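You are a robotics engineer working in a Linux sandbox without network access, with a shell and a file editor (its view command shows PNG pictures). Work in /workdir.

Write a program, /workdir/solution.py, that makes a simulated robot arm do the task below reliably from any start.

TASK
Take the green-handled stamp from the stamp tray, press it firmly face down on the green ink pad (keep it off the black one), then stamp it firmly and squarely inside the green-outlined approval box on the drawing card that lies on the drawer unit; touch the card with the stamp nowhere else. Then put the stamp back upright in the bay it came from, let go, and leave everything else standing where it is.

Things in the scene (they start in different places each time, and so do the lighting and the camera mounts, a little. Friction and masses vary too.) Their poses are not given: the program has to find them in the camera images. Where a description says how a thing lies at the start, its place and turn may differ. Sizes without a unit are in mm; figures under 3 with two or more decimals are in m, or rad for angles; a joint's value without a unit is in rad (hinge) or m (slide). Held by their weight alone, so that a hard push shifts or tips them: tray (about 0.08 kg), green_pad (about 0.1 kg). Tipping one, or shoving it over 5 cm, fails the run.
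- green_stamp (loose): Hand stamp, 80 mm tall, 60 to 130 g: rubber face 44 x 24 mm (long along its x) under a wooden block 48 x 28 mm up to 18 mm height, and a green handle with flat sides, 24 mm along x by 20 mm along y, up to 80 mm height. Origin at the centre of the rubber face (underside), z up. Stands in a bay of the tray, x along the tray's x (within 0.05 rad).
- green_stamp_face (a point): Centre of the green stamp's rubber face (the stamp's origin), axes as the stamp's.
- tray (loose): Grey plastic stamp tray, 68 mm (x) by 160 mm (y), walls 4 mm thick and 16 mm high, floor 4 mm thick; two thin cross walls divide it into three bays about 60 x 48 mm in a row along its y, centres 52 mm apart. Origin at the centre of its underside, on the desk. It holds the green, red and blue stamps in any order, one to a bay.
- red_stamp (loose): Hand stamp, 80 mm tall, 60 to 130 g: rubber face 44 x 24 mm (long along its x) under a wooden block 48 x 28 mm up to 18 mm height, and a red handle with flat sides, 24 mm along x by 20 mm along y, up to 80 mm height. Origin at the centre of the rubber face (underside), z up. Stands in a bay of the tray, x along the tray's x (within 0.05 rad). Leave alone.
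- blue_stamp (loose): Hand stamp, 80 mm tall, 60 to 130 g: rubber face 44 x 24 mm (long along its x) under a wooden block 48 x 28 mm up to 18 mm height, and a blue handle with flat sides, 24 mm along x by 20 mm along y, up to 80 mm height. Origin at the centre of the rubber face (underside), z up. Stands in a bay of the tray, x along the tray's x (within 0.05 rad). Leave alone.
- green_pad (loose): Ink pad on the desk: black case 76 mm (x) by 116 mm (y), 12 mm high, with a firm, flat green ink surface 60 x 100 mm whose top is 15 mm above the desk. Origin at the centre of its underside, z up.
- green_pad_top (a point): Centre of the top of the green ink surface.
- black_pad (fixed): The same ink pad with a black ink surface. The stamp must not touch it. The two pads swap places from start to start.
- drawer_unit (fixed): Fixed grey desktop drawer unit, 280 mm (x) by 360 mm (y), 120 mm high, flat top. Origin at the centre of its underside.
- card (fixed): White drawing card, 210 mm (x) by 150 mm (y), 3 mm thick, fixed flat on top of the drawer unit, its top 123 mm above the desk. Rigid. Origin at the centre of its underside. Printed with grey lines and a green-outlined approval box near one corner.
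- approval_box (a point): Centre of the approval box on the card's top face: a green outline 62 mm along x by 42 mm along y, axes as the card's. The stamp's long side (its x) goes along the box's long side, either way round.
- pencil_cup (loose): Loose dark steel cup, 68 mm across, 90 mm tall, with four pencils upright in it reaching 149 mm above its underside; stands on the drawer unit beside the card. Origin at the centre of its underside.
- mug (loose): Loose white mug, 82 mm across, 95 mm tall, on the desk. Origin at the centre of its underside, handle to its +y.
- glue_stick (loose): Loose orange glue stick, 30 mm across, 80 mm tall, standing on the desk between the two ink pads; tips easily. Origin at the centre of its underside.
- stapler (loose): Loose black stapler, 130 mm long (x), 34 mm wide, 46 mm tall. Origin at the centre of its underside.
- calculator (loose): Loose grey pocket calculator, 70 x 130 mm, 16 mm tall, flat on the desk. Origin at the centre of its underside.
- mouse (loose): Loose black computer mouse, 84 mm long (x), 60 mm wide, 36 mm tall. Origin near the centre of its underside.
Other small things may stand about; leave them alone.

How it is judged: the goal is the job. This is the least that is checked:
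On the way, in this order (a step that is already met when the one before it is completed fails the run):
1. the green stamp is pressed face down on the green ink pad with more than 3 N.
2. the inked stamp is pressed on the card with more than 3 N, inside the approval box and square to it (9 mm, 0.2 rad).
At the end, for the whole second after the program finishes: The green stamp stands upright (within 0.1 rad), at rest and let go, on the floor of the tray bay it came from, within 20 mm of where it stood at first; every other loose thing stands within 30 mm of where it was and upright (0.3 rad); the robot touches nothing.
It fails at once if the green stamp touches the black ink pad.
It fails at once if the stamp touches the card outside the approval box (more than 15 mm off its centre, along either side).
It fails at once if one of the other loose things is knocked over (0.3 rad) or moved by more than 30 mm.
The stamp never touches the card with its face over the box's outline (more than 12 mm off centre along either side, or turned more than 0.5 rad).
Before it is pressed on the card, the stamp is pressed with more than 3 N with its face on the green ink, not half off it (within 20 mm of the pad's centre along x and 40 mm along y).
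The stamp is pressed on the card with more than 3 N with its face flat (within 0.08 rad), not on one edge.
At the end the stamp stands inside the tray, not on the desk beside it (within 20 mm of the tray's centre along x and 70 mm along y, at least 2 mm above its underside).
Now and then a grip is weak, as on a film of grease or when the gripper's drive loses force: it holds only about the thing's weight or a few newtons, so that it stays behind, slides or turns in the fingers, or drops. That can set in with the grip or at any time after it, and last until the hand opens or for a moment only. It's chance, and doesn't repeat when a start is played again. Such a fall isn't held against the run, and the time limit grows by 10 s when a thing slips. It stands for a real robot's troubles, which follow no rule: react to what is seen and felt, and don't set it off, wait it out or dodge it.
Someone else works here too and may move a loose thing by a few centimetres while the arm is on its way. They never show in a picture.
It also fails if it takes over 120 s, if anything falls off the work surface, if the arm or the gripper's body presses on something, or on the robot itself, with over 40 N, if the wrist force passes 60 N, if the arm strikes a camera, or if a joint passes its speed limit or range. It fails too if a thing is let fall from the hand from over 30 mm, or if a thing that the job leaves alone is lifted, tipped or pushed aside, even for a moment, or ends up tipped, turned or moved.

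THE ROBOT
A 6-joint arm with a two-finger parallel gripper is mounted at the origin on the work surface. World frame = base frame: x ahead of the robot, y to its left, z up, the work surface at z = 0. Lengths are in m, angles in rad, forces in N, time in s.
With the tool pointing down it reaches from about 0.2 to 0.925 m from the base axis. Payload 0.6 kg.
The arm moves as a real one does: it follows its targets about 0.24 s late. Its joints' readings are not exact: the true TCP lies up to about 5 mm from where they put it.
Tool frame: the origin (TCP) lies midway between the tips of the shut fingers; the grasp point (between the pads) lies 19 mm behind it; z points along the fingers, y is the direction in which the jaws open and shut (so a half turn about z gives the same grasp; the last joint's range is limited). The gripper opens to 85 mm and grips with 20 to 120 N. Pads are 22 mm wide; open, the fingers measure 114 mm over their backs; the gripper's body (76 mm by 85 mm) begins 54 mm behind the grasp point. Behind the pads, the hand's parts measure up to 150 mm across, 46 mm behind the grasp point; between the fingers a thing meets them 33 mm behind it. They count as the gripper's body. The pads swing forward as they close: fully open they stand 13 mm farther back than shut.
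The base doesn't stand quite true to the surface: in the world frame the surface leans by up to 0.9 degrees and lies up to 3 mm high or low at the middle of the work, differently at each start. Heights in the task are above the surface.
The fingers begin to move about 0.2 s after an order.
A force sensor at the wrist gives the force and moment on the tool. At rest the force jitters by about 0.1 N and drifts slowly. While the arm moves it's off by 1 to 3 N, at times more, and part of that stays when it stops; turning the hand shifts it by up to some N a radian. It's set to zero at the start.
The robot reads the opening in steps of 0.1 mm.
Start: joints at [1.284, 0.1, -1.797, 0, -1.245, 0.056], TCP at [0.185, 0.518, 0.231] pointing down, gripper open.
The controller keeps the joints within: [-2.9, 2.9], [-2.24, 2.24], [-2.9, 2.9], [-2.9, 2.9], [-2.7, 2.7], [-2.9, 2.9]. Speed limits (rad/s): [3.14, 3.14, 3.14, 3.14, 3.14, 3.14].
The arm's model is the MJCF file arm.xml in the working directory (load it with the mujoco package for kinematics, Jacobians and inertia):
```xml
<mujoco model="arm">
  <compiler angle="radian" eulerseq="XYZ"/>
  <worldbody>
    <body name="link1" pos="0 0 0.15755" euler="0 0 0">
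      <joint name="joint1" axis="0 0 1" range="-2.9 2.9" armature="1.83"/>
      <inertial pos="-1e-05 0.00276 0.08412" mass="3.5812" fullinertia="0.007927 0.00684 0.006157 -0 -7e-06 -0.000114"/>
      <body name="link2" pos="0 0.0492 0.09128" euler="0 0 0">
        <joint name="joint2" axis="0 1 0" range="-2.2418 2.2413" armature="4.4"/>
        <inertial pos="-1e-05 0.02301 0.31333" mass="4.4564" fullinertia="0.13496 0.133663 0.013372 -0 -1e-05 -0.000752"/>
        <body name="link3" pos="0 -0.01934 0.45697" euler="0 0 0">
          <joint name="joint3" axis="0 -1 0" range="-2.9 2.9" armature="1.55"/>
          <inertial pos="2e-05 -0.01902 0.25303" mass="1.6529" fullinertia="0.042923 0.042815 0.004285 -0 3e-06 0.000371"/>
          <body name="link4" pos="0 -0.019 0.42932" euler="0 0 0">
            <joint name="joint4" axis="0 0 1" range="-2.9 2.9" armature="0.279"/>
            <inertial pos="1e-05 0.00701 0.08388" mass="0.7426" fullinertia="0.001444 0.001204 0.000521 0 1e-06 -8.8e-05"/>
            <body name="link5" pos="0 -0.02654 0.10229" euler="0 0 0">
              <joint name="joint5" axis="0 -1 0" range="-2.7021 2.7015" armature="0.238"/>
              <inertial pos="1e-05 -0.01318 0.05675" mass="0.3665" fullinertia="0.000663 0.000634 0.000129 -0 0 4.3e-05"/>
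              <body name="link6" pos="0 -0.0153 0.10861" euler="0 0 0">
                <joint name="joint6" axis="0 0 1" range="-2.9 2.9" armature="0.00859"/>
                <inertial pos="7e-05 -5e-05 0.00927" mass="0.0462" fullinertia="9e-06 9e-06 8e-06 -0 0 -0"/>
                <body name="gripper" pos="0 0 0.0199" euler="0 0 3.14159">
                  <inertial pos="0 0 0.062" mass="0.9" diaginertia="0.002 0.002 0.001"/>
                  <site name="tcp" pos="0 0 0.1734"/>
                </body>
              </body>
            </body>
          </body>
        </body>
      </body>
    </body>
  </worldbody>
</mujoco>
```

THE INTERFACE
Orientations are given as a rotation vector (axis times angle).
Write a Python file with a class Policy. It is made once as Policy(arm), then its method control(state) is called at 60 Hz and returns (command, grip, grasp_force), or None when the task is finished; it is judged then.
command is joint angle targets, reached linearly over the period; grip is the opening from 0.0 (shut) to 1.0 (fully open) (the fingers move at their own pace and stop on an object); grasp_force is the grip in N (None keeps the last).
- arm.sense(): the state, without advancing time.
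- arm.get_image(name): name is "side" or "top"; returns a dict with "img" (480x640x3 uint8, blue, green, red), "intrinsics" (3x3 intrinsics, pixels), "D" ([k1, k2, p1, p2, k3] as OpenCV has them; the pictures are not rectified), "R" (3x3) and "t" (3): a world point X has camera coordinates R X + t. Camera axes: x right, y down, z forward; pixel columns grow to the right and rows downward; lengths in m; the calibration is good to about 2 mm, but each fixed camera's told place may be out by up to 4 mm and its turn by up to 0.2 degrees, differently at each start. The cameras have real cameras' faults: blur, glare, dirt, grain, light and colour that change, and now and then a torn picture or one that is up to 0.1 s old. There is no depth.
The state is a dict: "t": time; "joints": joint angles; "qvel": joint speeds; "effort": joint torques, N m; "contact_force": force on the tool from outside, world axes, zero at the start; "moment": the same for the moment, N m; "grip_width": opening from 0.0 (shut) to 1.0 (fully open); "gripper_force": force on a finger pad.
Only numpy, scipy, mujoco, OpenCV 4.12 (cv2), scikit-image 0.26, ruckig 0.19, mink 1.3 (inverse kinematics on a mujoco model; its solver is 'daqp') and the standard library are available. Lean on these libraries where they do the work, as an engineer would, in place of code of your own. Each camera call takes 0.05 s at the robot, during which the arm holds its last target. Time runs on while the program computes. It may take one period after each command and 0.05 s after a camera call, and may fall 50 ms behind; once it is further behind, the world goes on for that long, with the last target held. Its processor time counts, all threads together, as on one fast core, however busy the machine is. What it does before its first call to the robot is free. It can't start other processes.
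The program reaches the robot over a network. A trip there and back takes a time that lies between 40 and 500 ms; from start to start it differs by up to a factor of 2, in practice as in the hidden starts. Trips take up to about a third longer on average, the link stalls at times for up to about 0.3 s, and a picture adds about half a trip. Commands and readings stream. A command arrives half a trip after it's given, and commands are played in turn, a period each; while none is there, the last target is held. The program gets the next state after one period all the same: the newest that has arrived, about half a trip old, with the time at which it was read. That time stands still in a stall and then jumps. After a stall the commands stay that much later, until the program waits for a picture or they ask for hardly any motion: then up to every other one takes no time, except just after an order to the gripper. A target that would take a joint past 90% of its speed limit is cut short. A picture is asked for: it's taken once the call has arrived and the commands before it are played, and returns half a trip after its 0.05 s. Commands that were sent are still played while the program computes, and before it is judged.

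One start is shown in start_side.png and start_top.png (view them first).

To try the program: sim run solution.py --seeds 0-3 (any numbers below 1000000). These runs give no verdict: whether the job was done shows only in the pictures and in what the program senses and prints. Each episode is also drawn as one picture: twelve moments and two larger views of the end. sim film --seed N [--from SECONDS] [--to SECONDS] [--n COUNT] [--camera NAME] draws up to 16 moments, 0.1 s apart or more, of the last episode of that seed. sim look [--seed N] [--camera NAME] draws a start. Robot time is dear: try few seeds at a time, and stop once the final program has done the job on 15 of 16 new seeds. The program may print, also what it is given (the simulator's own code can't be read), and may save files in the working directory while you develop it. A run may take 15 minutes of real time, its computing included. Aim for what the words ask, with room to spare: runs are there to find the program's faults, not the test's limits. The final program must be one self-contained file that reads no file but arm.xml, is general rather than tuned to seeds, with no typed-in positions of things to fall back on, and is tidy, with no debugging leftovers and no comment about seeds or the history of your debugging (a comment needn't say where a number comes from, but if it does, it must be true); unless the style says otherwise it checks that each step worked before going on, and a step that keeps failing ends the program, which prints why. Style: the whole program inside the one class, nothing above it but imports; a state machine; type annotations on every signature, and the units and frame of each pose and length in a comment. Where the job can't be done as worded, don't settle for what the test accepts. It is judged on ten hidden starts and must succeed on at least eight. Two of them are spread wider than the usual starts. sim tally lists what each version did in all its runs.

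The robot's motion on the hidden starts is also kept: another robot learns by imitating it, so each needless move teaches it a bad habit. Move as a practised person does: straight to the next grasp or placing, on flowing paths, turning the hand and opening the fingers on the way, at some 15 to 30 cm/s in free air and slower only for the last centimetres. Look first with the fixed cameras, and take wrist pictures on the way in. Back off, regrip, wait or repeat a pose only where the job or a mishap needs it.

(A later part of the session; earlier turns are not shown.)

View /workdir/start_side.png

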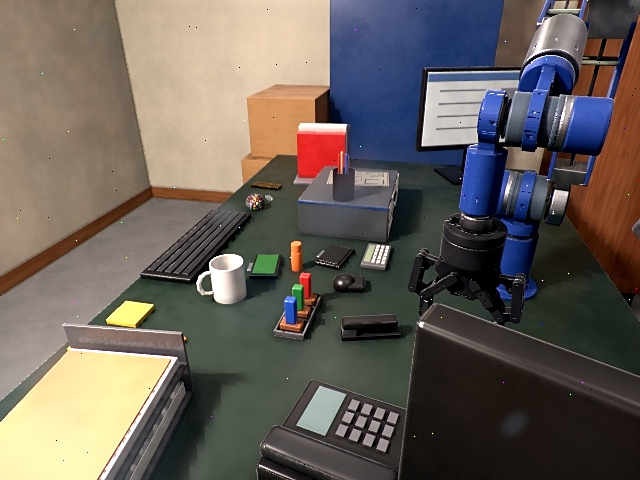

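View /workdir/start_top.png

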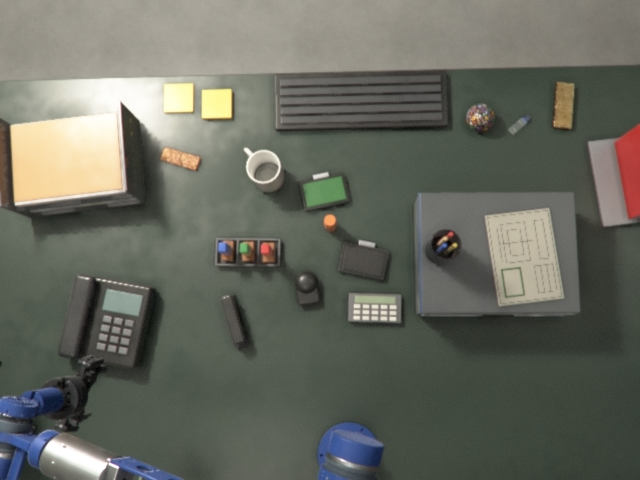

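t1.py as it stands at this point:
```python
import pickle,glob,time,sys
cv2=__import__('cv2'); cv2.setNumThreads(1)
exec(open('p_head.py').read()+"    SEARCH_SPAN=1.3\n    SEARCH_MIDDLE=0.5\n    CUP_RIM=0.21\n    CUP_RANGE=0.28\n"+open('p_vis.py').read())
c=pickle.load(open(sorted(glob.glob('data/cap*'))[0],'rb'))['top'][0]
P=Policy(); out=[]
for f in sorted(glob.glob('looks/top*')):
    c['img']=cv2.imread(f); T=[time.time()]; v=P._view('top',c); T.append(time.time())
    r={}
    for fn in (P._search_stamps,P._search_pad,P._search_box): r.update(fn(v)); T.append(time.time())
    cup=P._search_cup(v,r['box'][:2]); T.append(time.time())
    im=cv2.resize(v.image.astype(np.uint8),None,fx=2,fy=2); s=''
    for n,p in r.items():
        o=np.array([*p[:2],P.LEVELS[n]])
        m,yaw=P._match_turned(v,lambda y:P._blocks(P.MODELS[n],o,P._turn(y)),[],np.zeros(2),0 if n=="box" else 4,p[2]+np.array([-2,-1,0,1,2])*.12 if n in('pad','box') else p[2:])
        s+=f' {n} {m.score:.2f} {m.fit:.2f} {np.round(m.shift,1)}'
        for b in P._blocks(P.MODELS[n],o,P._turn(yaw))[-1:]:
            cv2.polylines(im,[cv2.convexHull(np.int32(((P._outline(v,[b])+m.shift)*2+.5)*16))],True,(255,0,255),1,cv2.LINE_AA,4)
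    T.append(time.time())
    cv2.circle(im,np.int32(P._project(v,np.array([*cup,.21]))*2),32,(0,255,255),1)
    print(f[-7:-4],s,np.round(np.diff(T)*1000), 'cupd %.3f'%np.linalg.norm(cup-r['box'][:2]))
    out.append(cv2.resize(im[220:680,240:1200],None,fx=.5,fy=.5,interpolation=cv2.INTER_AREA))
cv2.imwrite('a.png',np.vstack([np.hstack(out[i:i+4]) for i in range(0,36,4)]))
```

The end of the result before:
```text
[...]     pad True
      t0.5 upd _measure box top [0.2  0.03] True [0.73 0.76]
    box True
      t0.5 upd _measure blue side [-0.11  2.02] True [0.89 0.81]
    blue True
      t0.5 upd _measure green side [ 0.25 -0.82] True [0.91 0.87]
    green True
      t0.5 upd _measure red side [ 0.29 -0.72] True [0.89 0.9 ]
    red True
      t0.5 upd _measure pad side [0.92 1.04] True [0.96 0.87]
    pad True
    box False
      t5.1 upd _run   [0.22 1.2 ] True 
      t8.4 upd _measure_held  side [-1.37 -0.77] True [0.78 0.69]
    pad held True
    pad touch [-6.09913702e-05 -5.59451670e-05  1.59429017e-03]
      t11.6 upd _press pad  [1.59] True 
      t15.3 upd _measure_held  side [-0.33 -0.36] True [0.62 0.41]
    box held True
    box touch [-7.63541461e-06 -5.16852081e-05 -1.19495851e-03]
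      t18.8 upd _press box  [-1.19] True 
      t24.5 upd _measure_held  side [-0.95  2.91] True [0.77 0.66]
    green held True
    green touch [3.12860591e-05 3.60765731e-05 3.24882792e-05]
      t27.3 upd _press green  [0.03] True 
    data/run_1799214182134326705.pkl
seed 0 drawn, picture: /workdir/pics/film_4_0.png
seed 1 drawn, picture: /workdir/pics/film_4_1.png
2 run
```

```bash
cd /workdir; cat > pl.py <<'E'
import pickle,sys,numpy as np,cv2
exec(open('solution.py').read())
P=Policy(None)
def plot(series,t,W=1800,H=220,lims=None):
    im=np.full((H,W,3),255,np.uint8); lo,hi=lims or (min(s.min() for s in series),max(s.max() for s in series))
    for k in range(int(t[0])+1,int(t[-1])+1):
        x=int((k-t[0])/(t[-1]-t[0])*W); cv2.line(im,(x,0),(x,H),(225,)*3); cv2.putText(im,str(k),(x,H-3),0,.35,(0,0,0))
    y=int(H-1-(0-lo)/(hi-lo)*(H-1)); cv2.line(im,(0,y),(W,y),(180,)*3)
    for s,c in zip(series,[(0,0,255),(0,150,0),(255,0,0),(0,0,0)]):
        cv2.polylines(im,[np.int32(np.c_[(t-t[0])/(t[-1]-t[0])*W,H-1-(s-lo)/(hi-lo)*(H-1)])],False,c,1,cv2.LINE_AA)
    cv2.putText(im,'%.3f..%.3f'%(lo,hi),(2,12),0,.45,(0,0,0)); cv2.line(im,(0,0),(W,0),(0,0,0)); return im
def load(f):
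    log,shots=pickle.load(open(f,'rb'))
    t=np.array([l[0]['t'] for l in log]); F=np.array([l[0]['contact_force'] for l in log]); M=np.array([l[0]['moment'] for l in log])
    X=np.array([P._hand(l[0]['joints'])[0] for l in log]); C=np.array([l[2][:3] for l in log])
    w=np.array([l[0]['grip_width'] for l in log]); g=np.array([l[0]['gripper_force'] for l in log])
    return t,F,M,X,C,w,g,shots
if __name__=='__main__':
  ims=[]
  for f in sys.argv[1:]:
    t,F,M,X,C,w,g,shots=load(f)
    ims+=[plot(list(F.T),t),plot(list(M.T),t,H=120),plot([X[:,2],C[:,2]],t,H=150),plot(list((X-C).T*1000),t,lims=(-4,4),H=150),plot([w*85,g],t,H=120)]
  cv2.imwrite('a.png',np.vstack(ims))
E
python pl.py data/run_1799214182134326845.pkl data/run_1799214182134326705.pkl
python - <<'E'
import pickle,cv2,numpy as np
rows=[]
for f in ['data/run_1799214182134326845.pkl','data/run_1799214182134326705.pkl']:
    log,sh=pickle.load(open('/workdir/'+f,'rb'))
    rows.append(np.hstack([cv2.resize(s[1]['img'][70:400,180:420],None,fx=2,fy=2,interpolation=cv2.INTER_CUBIC) for s in sh[2:10] if s[0]=='side']))
    rows.append(np.hstack([s[1]['img'][60:400,100:580] for s in sh[2:10] if s[0]=='top']))
cv2.imwrite('/workdir/b.png',np.vstack(rows))
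E
```

View /workdir/a.png

View /workdir/b.png

View /workdir/pics/film_4_0.png

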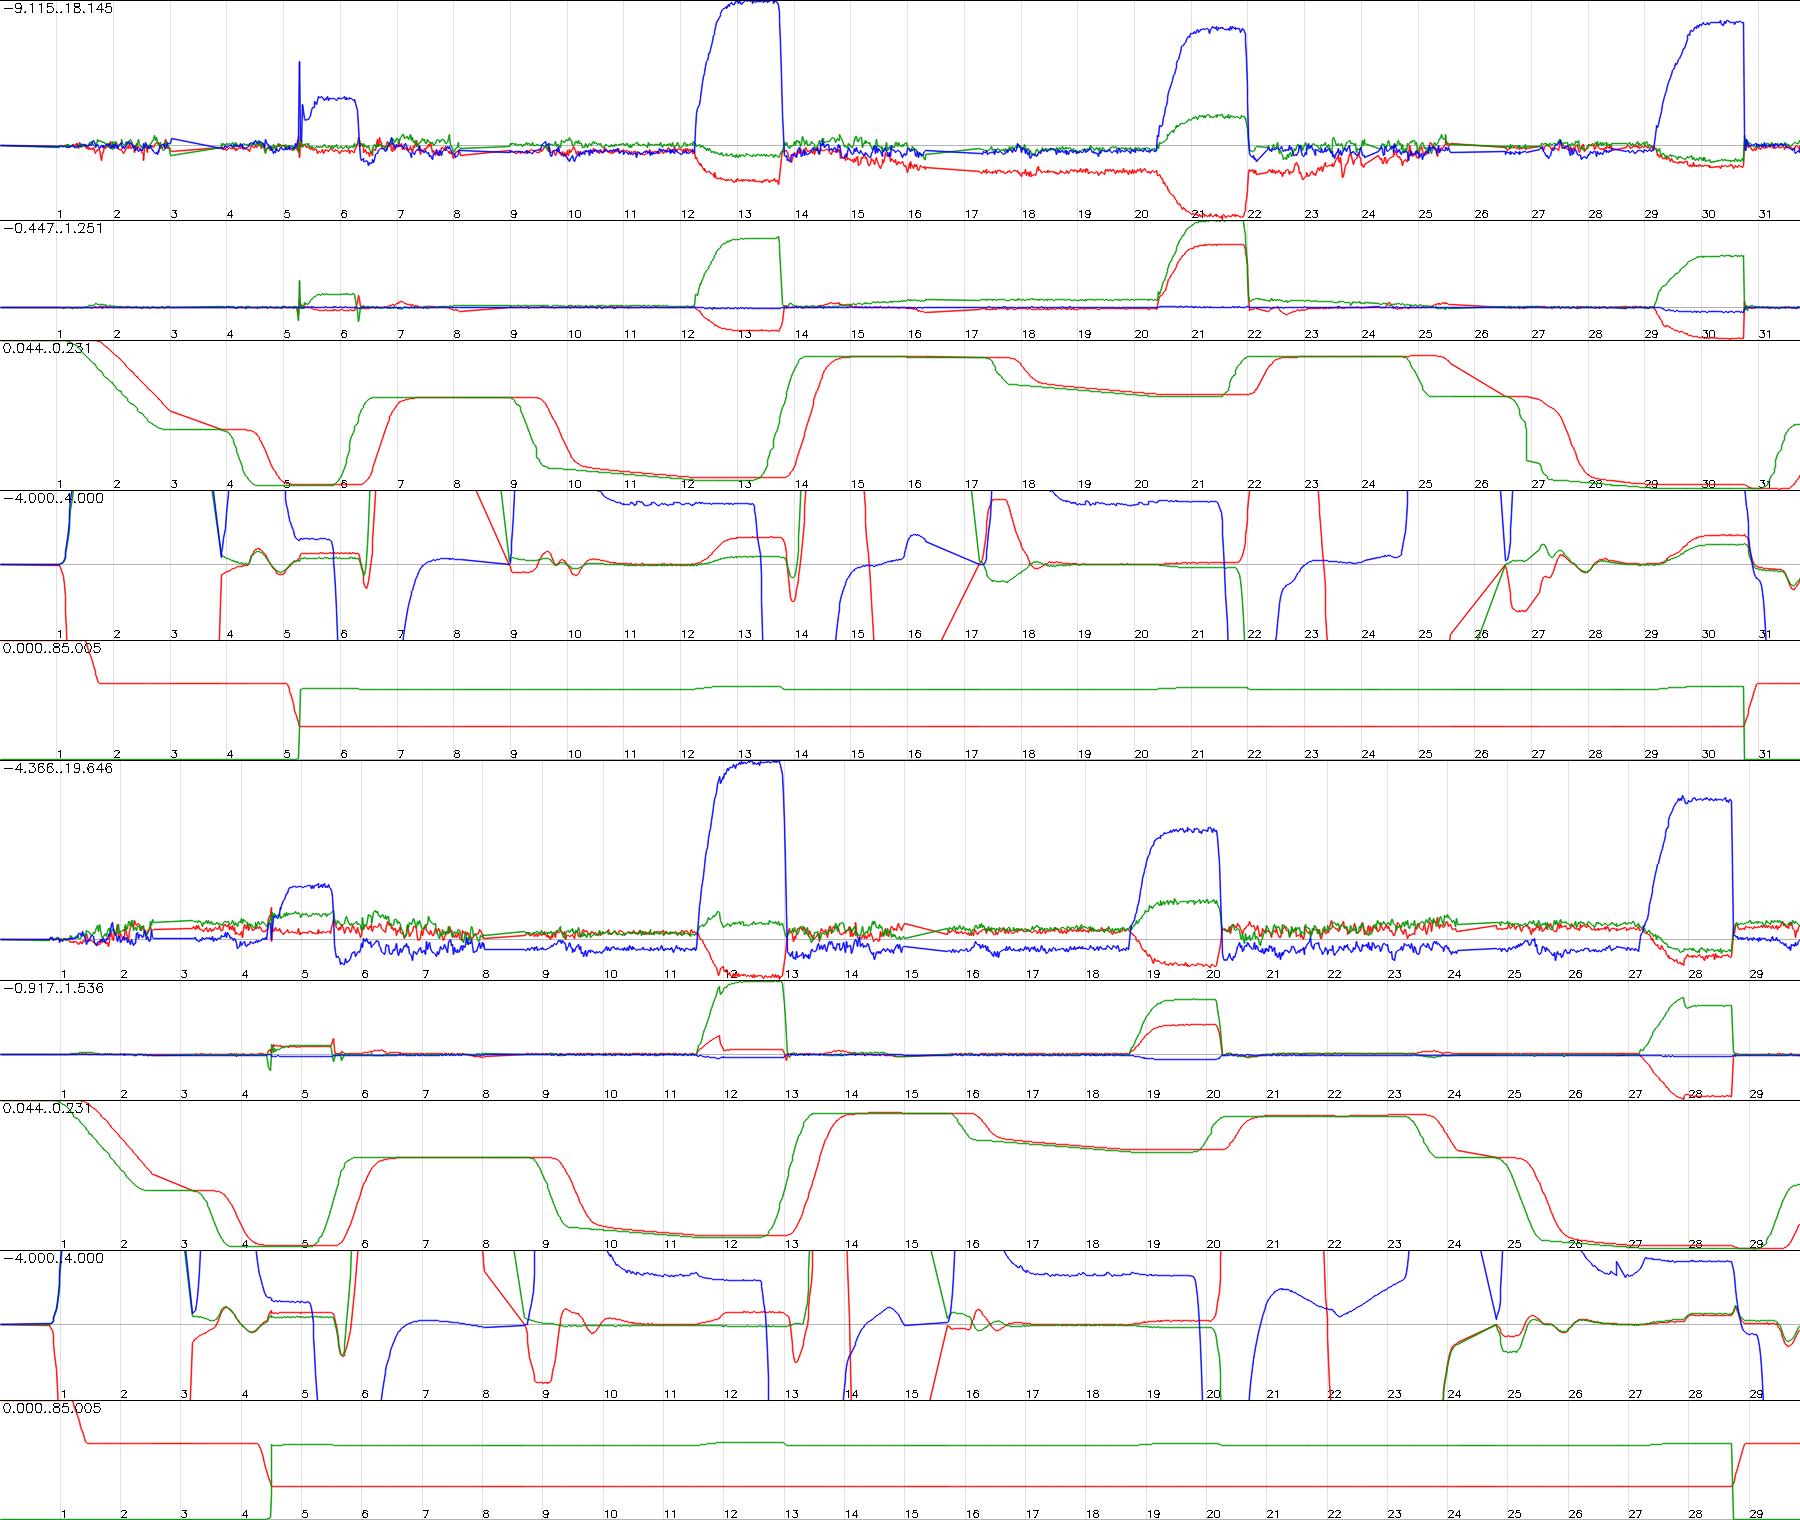

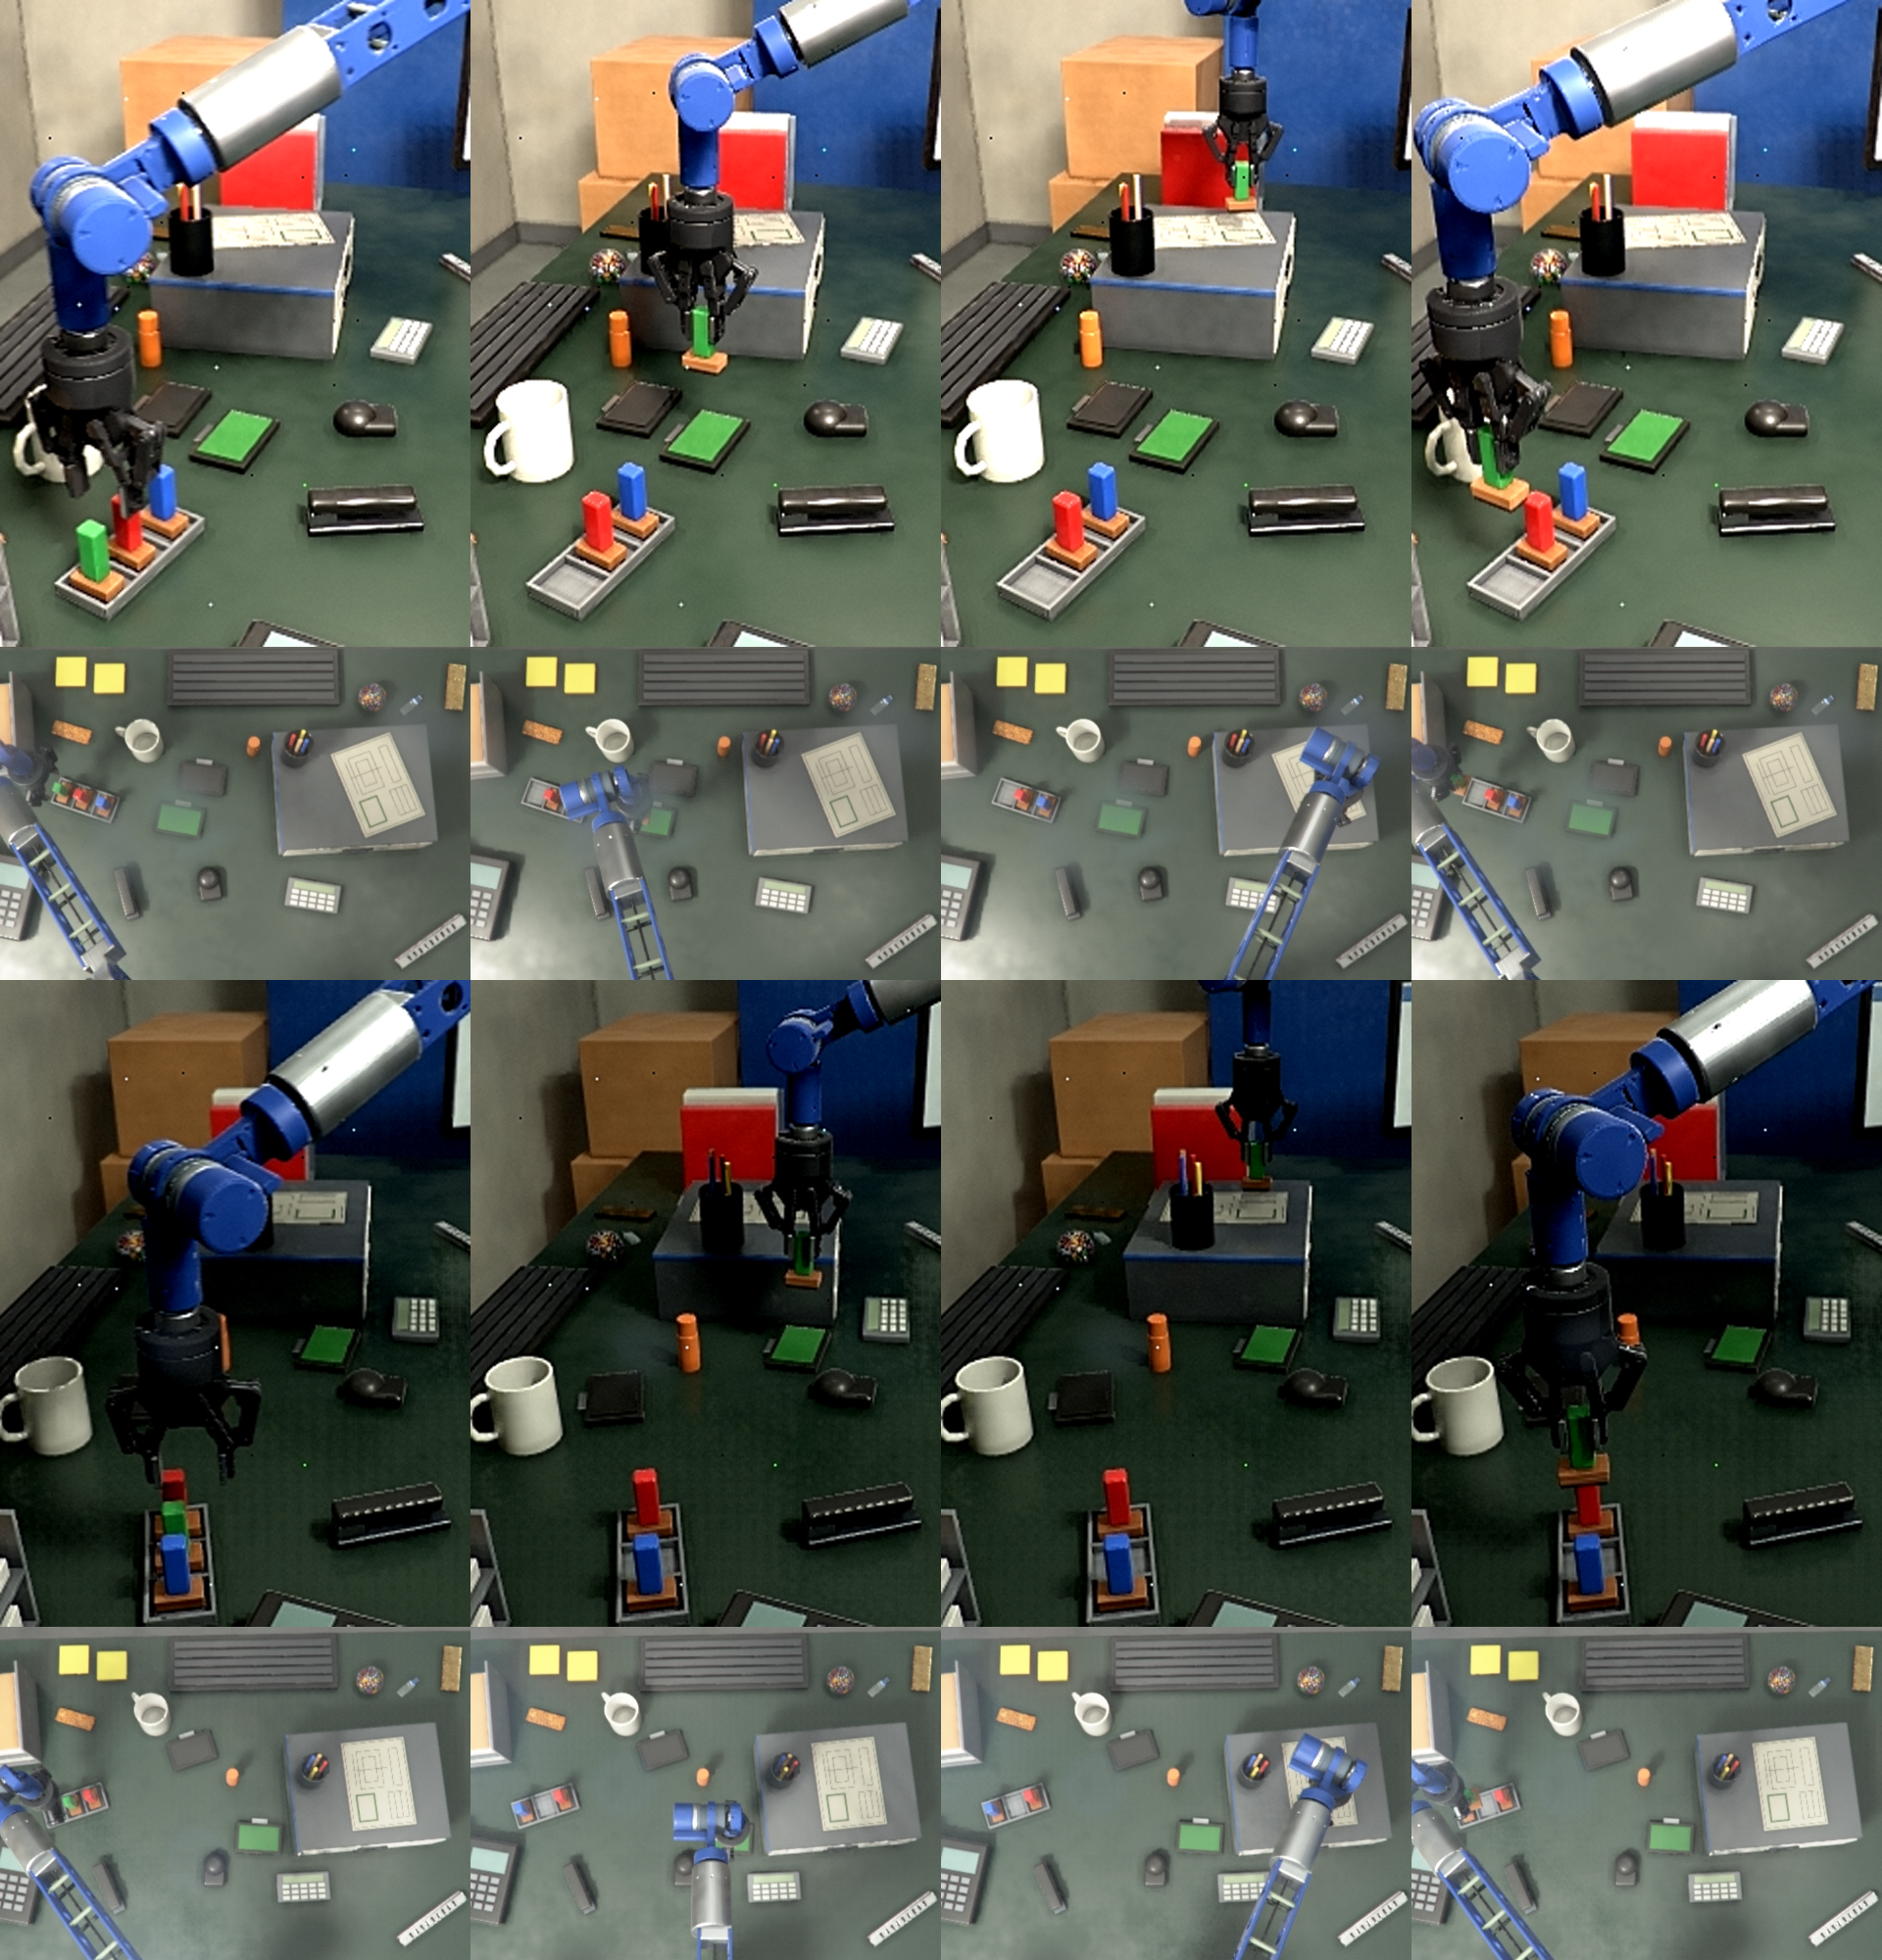

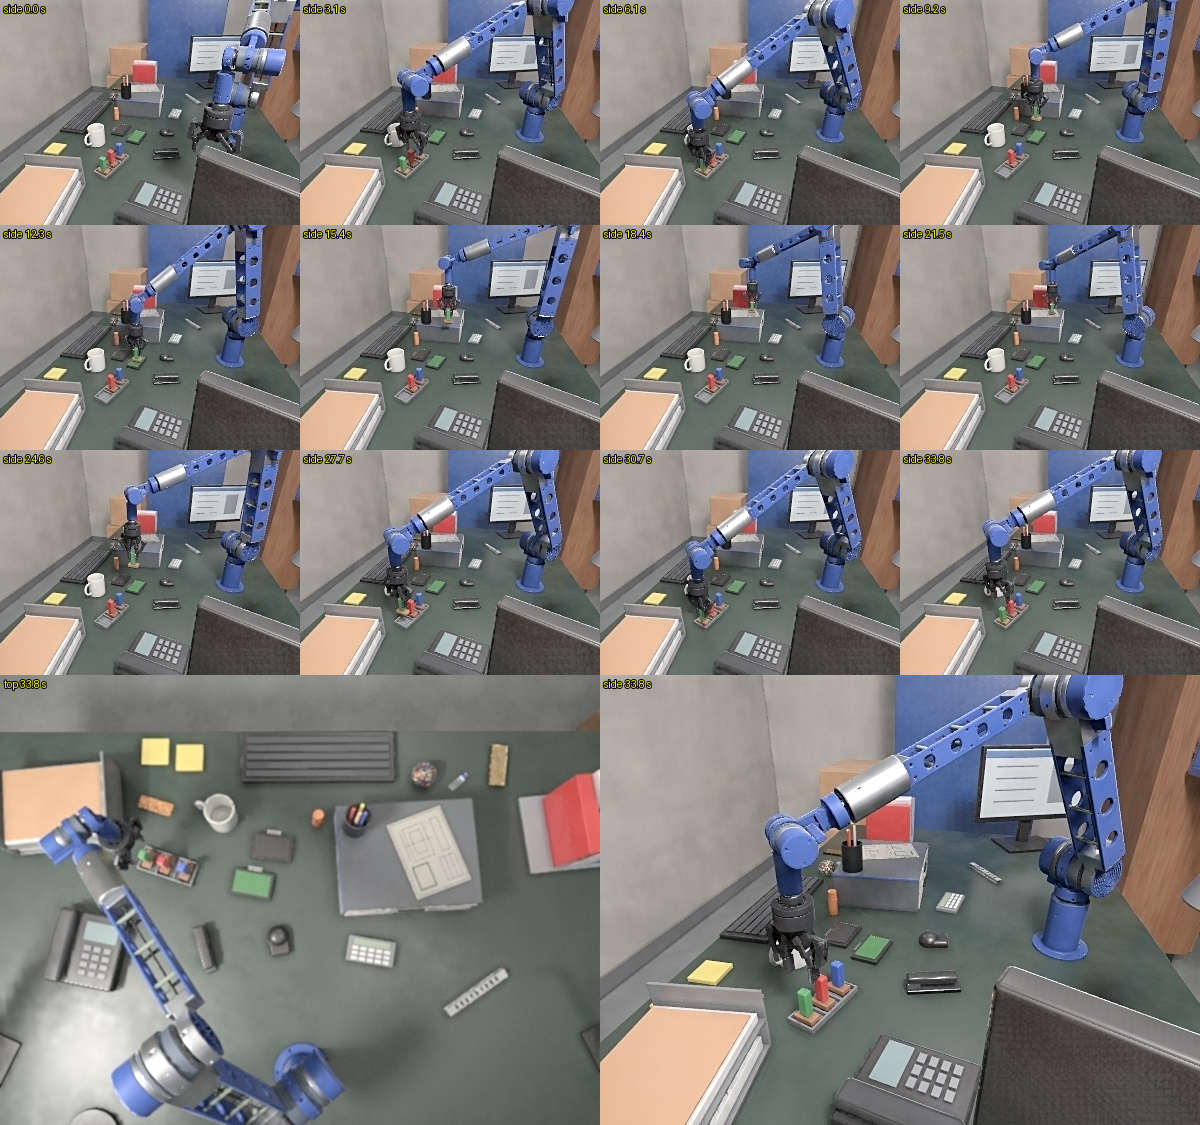

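```bash
cd /workdir; cat > ov.py <<'E'
from pl import *
def setup(s):
    P.state=s[2]; P.mean=s[3].copy(); P.yaws=dict(s[4]); P.middle=s[5]; return P._view(s[0],s[1])
def tile(v,blocks,shift,txt,Z=7,W=40,H=52):
    c=np.int32((P._outline(v,blocks)+shift).mean(0))-[W//2,H//2]
    im=v.image[c[1]:c[1]+H,c[0]:c[0]+W]; im=np.uint8(255*(im.clip(0,255)/255)**.7)
    im=cv2.resize(im,(W*Z,H*Z),interpolation=cv2.INTER_CUBIC)
    for b in blocks: cv2.polylines(im,[cv2.convexHull(np.int32(((P._outline(v,[b])+shift-c+.5)*Z-.5)*16))],True,(255,255,0),1,cv2.LINE_AA,4)
    cv2.putText(im,txt,(2,14),0,.45,(255,255,255)); return im
if __name__=='__main__':
  ims=[]
  for f in sys.argv[1:]:
    t,F,M,X,C,w,g,shots=load(f)
    for i,s in enumerate(shots):
        if s[0]=='side' and i==1: s=s[:3]+shots[3][3:]
        if s[0]!='side' : continue
        v=setup(s)
        if .2<s[2]['grip_width']<.32:
            j=s[2]['joints']; face,axes=P._held(P.mean,j),P._hand(j)[1]
            st,fi=(P._blocks(m,face,axes) for m in (P.MODELS['green'],P.FINGERS)); gs=P._bias(v,face)
            print('held err mm',np.round((P._hand(j)[0]-s[6][:3])*1000,1),'v',np.round(np.abs(s[2]['qvel']).max(),3))
        elif i==1: st=P._thing('green'); fi=P._thing('red')+P._thing('blue'); gs=P._bias(v,st[0].centre)
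        else: continue
        m=P._match(v,st,fi,gs,10); m=P._match(v,st,fi,m.shift,0)
        ims.append(tile(v,st,m.shift,'%s %.2f %.2f'%(np.round(m.shift-gs,1),m.score,m.fit)))
  n=min(len(ims),8) if len(ims)>8 else 4
  ims+=[ims[0]*0]*(-len(ims)%n)
  cv2.imwrite('a.png',np.vstack([np.hstack(ims[i:i+n]) for i in range(0,len(ims),n)]))
E
python ov.py data/run_1799214182134326845.pkl data/run_1799214182134326705.pkl
python - <<'E'
import sys; sys.path.insert(0,'/workdir')
from pl import *
t,F,M,X,C,w,g,shots=load('data/run_1799214182134326845.pkl')
i=np.where((t>30.9))[0]
for k in i[::4]: print('%.2f %.1f %.1f'%(t[k],C[k,2]*1000,X[k,2]*1000),end=' | ')
print()
i=np.where((t>5.8)&(t<7.8))[0]
for k in i[::4]: print('%.2f %.1f %.1f'%(t[k],C[k,2]*1000,X[k,2]*1000),end=' | ')
# scatter of the stamps about their row
import glob
c=pickle.load(open(sorted(glob.glob('data/cap*'))[0],'rb'))['top'][0]; R=[]
for f in sorted(glob.glob('looks/top*')):
    c['img']=cv2.imread(f); P.__init__(None); v=P._view('top',c); fo=P._search_stamps(v)
    for n,p in fo.items(): P._reset(n,p[:2],.02); P.yaws[n]=p[2]
    for n in fo: P._measure(v,n,3)
    a,b,d=sorted([P.mean[P.at[n]] for n in fo],key=lambda p:p[1]); u=(d-a)/np.hypot(*(d-a)); e=b-(a+d)/2
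    R.append([np.hypot(*(d-a)),e@u,e[0]*u[1]-e[1]*u[0]])
R=np.array(R)*1000; print('\n',R.mean(0),R.std(0),np.abs(R-R.mean(0)).max(0))
E
```

View /workdir/a.png

```text
held err mm [ 0.3  1.1 -0.1] v 0.014
held err mm [-0.2  1.3  0.2] v 0.015
held err mm [ 0.  -0.5  2.2] v 0.031
held err mm [ 0.2  1.2 -0.1] v 0.013
held err mm [-1.   1.4  0.2] v 0.022
held err mm [0.  0.  1.3] v 0.013
30.91 45.1 44.8 | 30.97 45.1 44.4 | 31.03 45.3 44.3 | 31.10 46.9 44.3 | 31.18 51.8 44.3 | 31.23 60.6 44.3 | 31.30 72.9 44.3 | 31.33 86.9 44.3 | 31.43 100.7 44.3 | 31.48 112.2 44.3 | 31.55 120.0 45.2 | 31.63 124.0 50.2 | 31.70 125.1 57.8 | 
5.82 48.4 49.8 | 5.88 49.5 49.8 | 5.95 53.6 49.8 | 6.03 61.5 49.8 | 6.08 73.4 49.8 | 6.15 88.8 49.7 | 6.18 105.9 49.8 | 6.26 122.8 49.7 | 6.34 137.4 49.8 | 6.42 148.3 51.2 | 6.48 155.3 56.2 | 6.56 158.4 67.3 | 6.62 159.1 80.9 | 6.69 159.1 96.1 | 6.74 159.1 107.6 | 6.83 159.1 125.3 | 6.88 159.1 135.8 | 6.93 159.1 142.9 | 7.02 159.1 151.0 | 7.09 159.1 154.7 | 7.12 159.1 155.6 | 7.22 159.1 157.1 | 7.27 159.1 157.7 | 7.34 159.1 158.4 | 7.42 159.1 158.9 | 7.48 159.1 159.1 | 7.53 159.1 159.2 | 7.62 159.1 159.3 | 7.69 159.1 159.4 | 7.75 159.1 159.4 | 
 [102.87334258   0.41472486  -0.23484525] [2.67044482 2.42620147 2.13043913] [6.04775208 5.48340737 4.39783224]
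```

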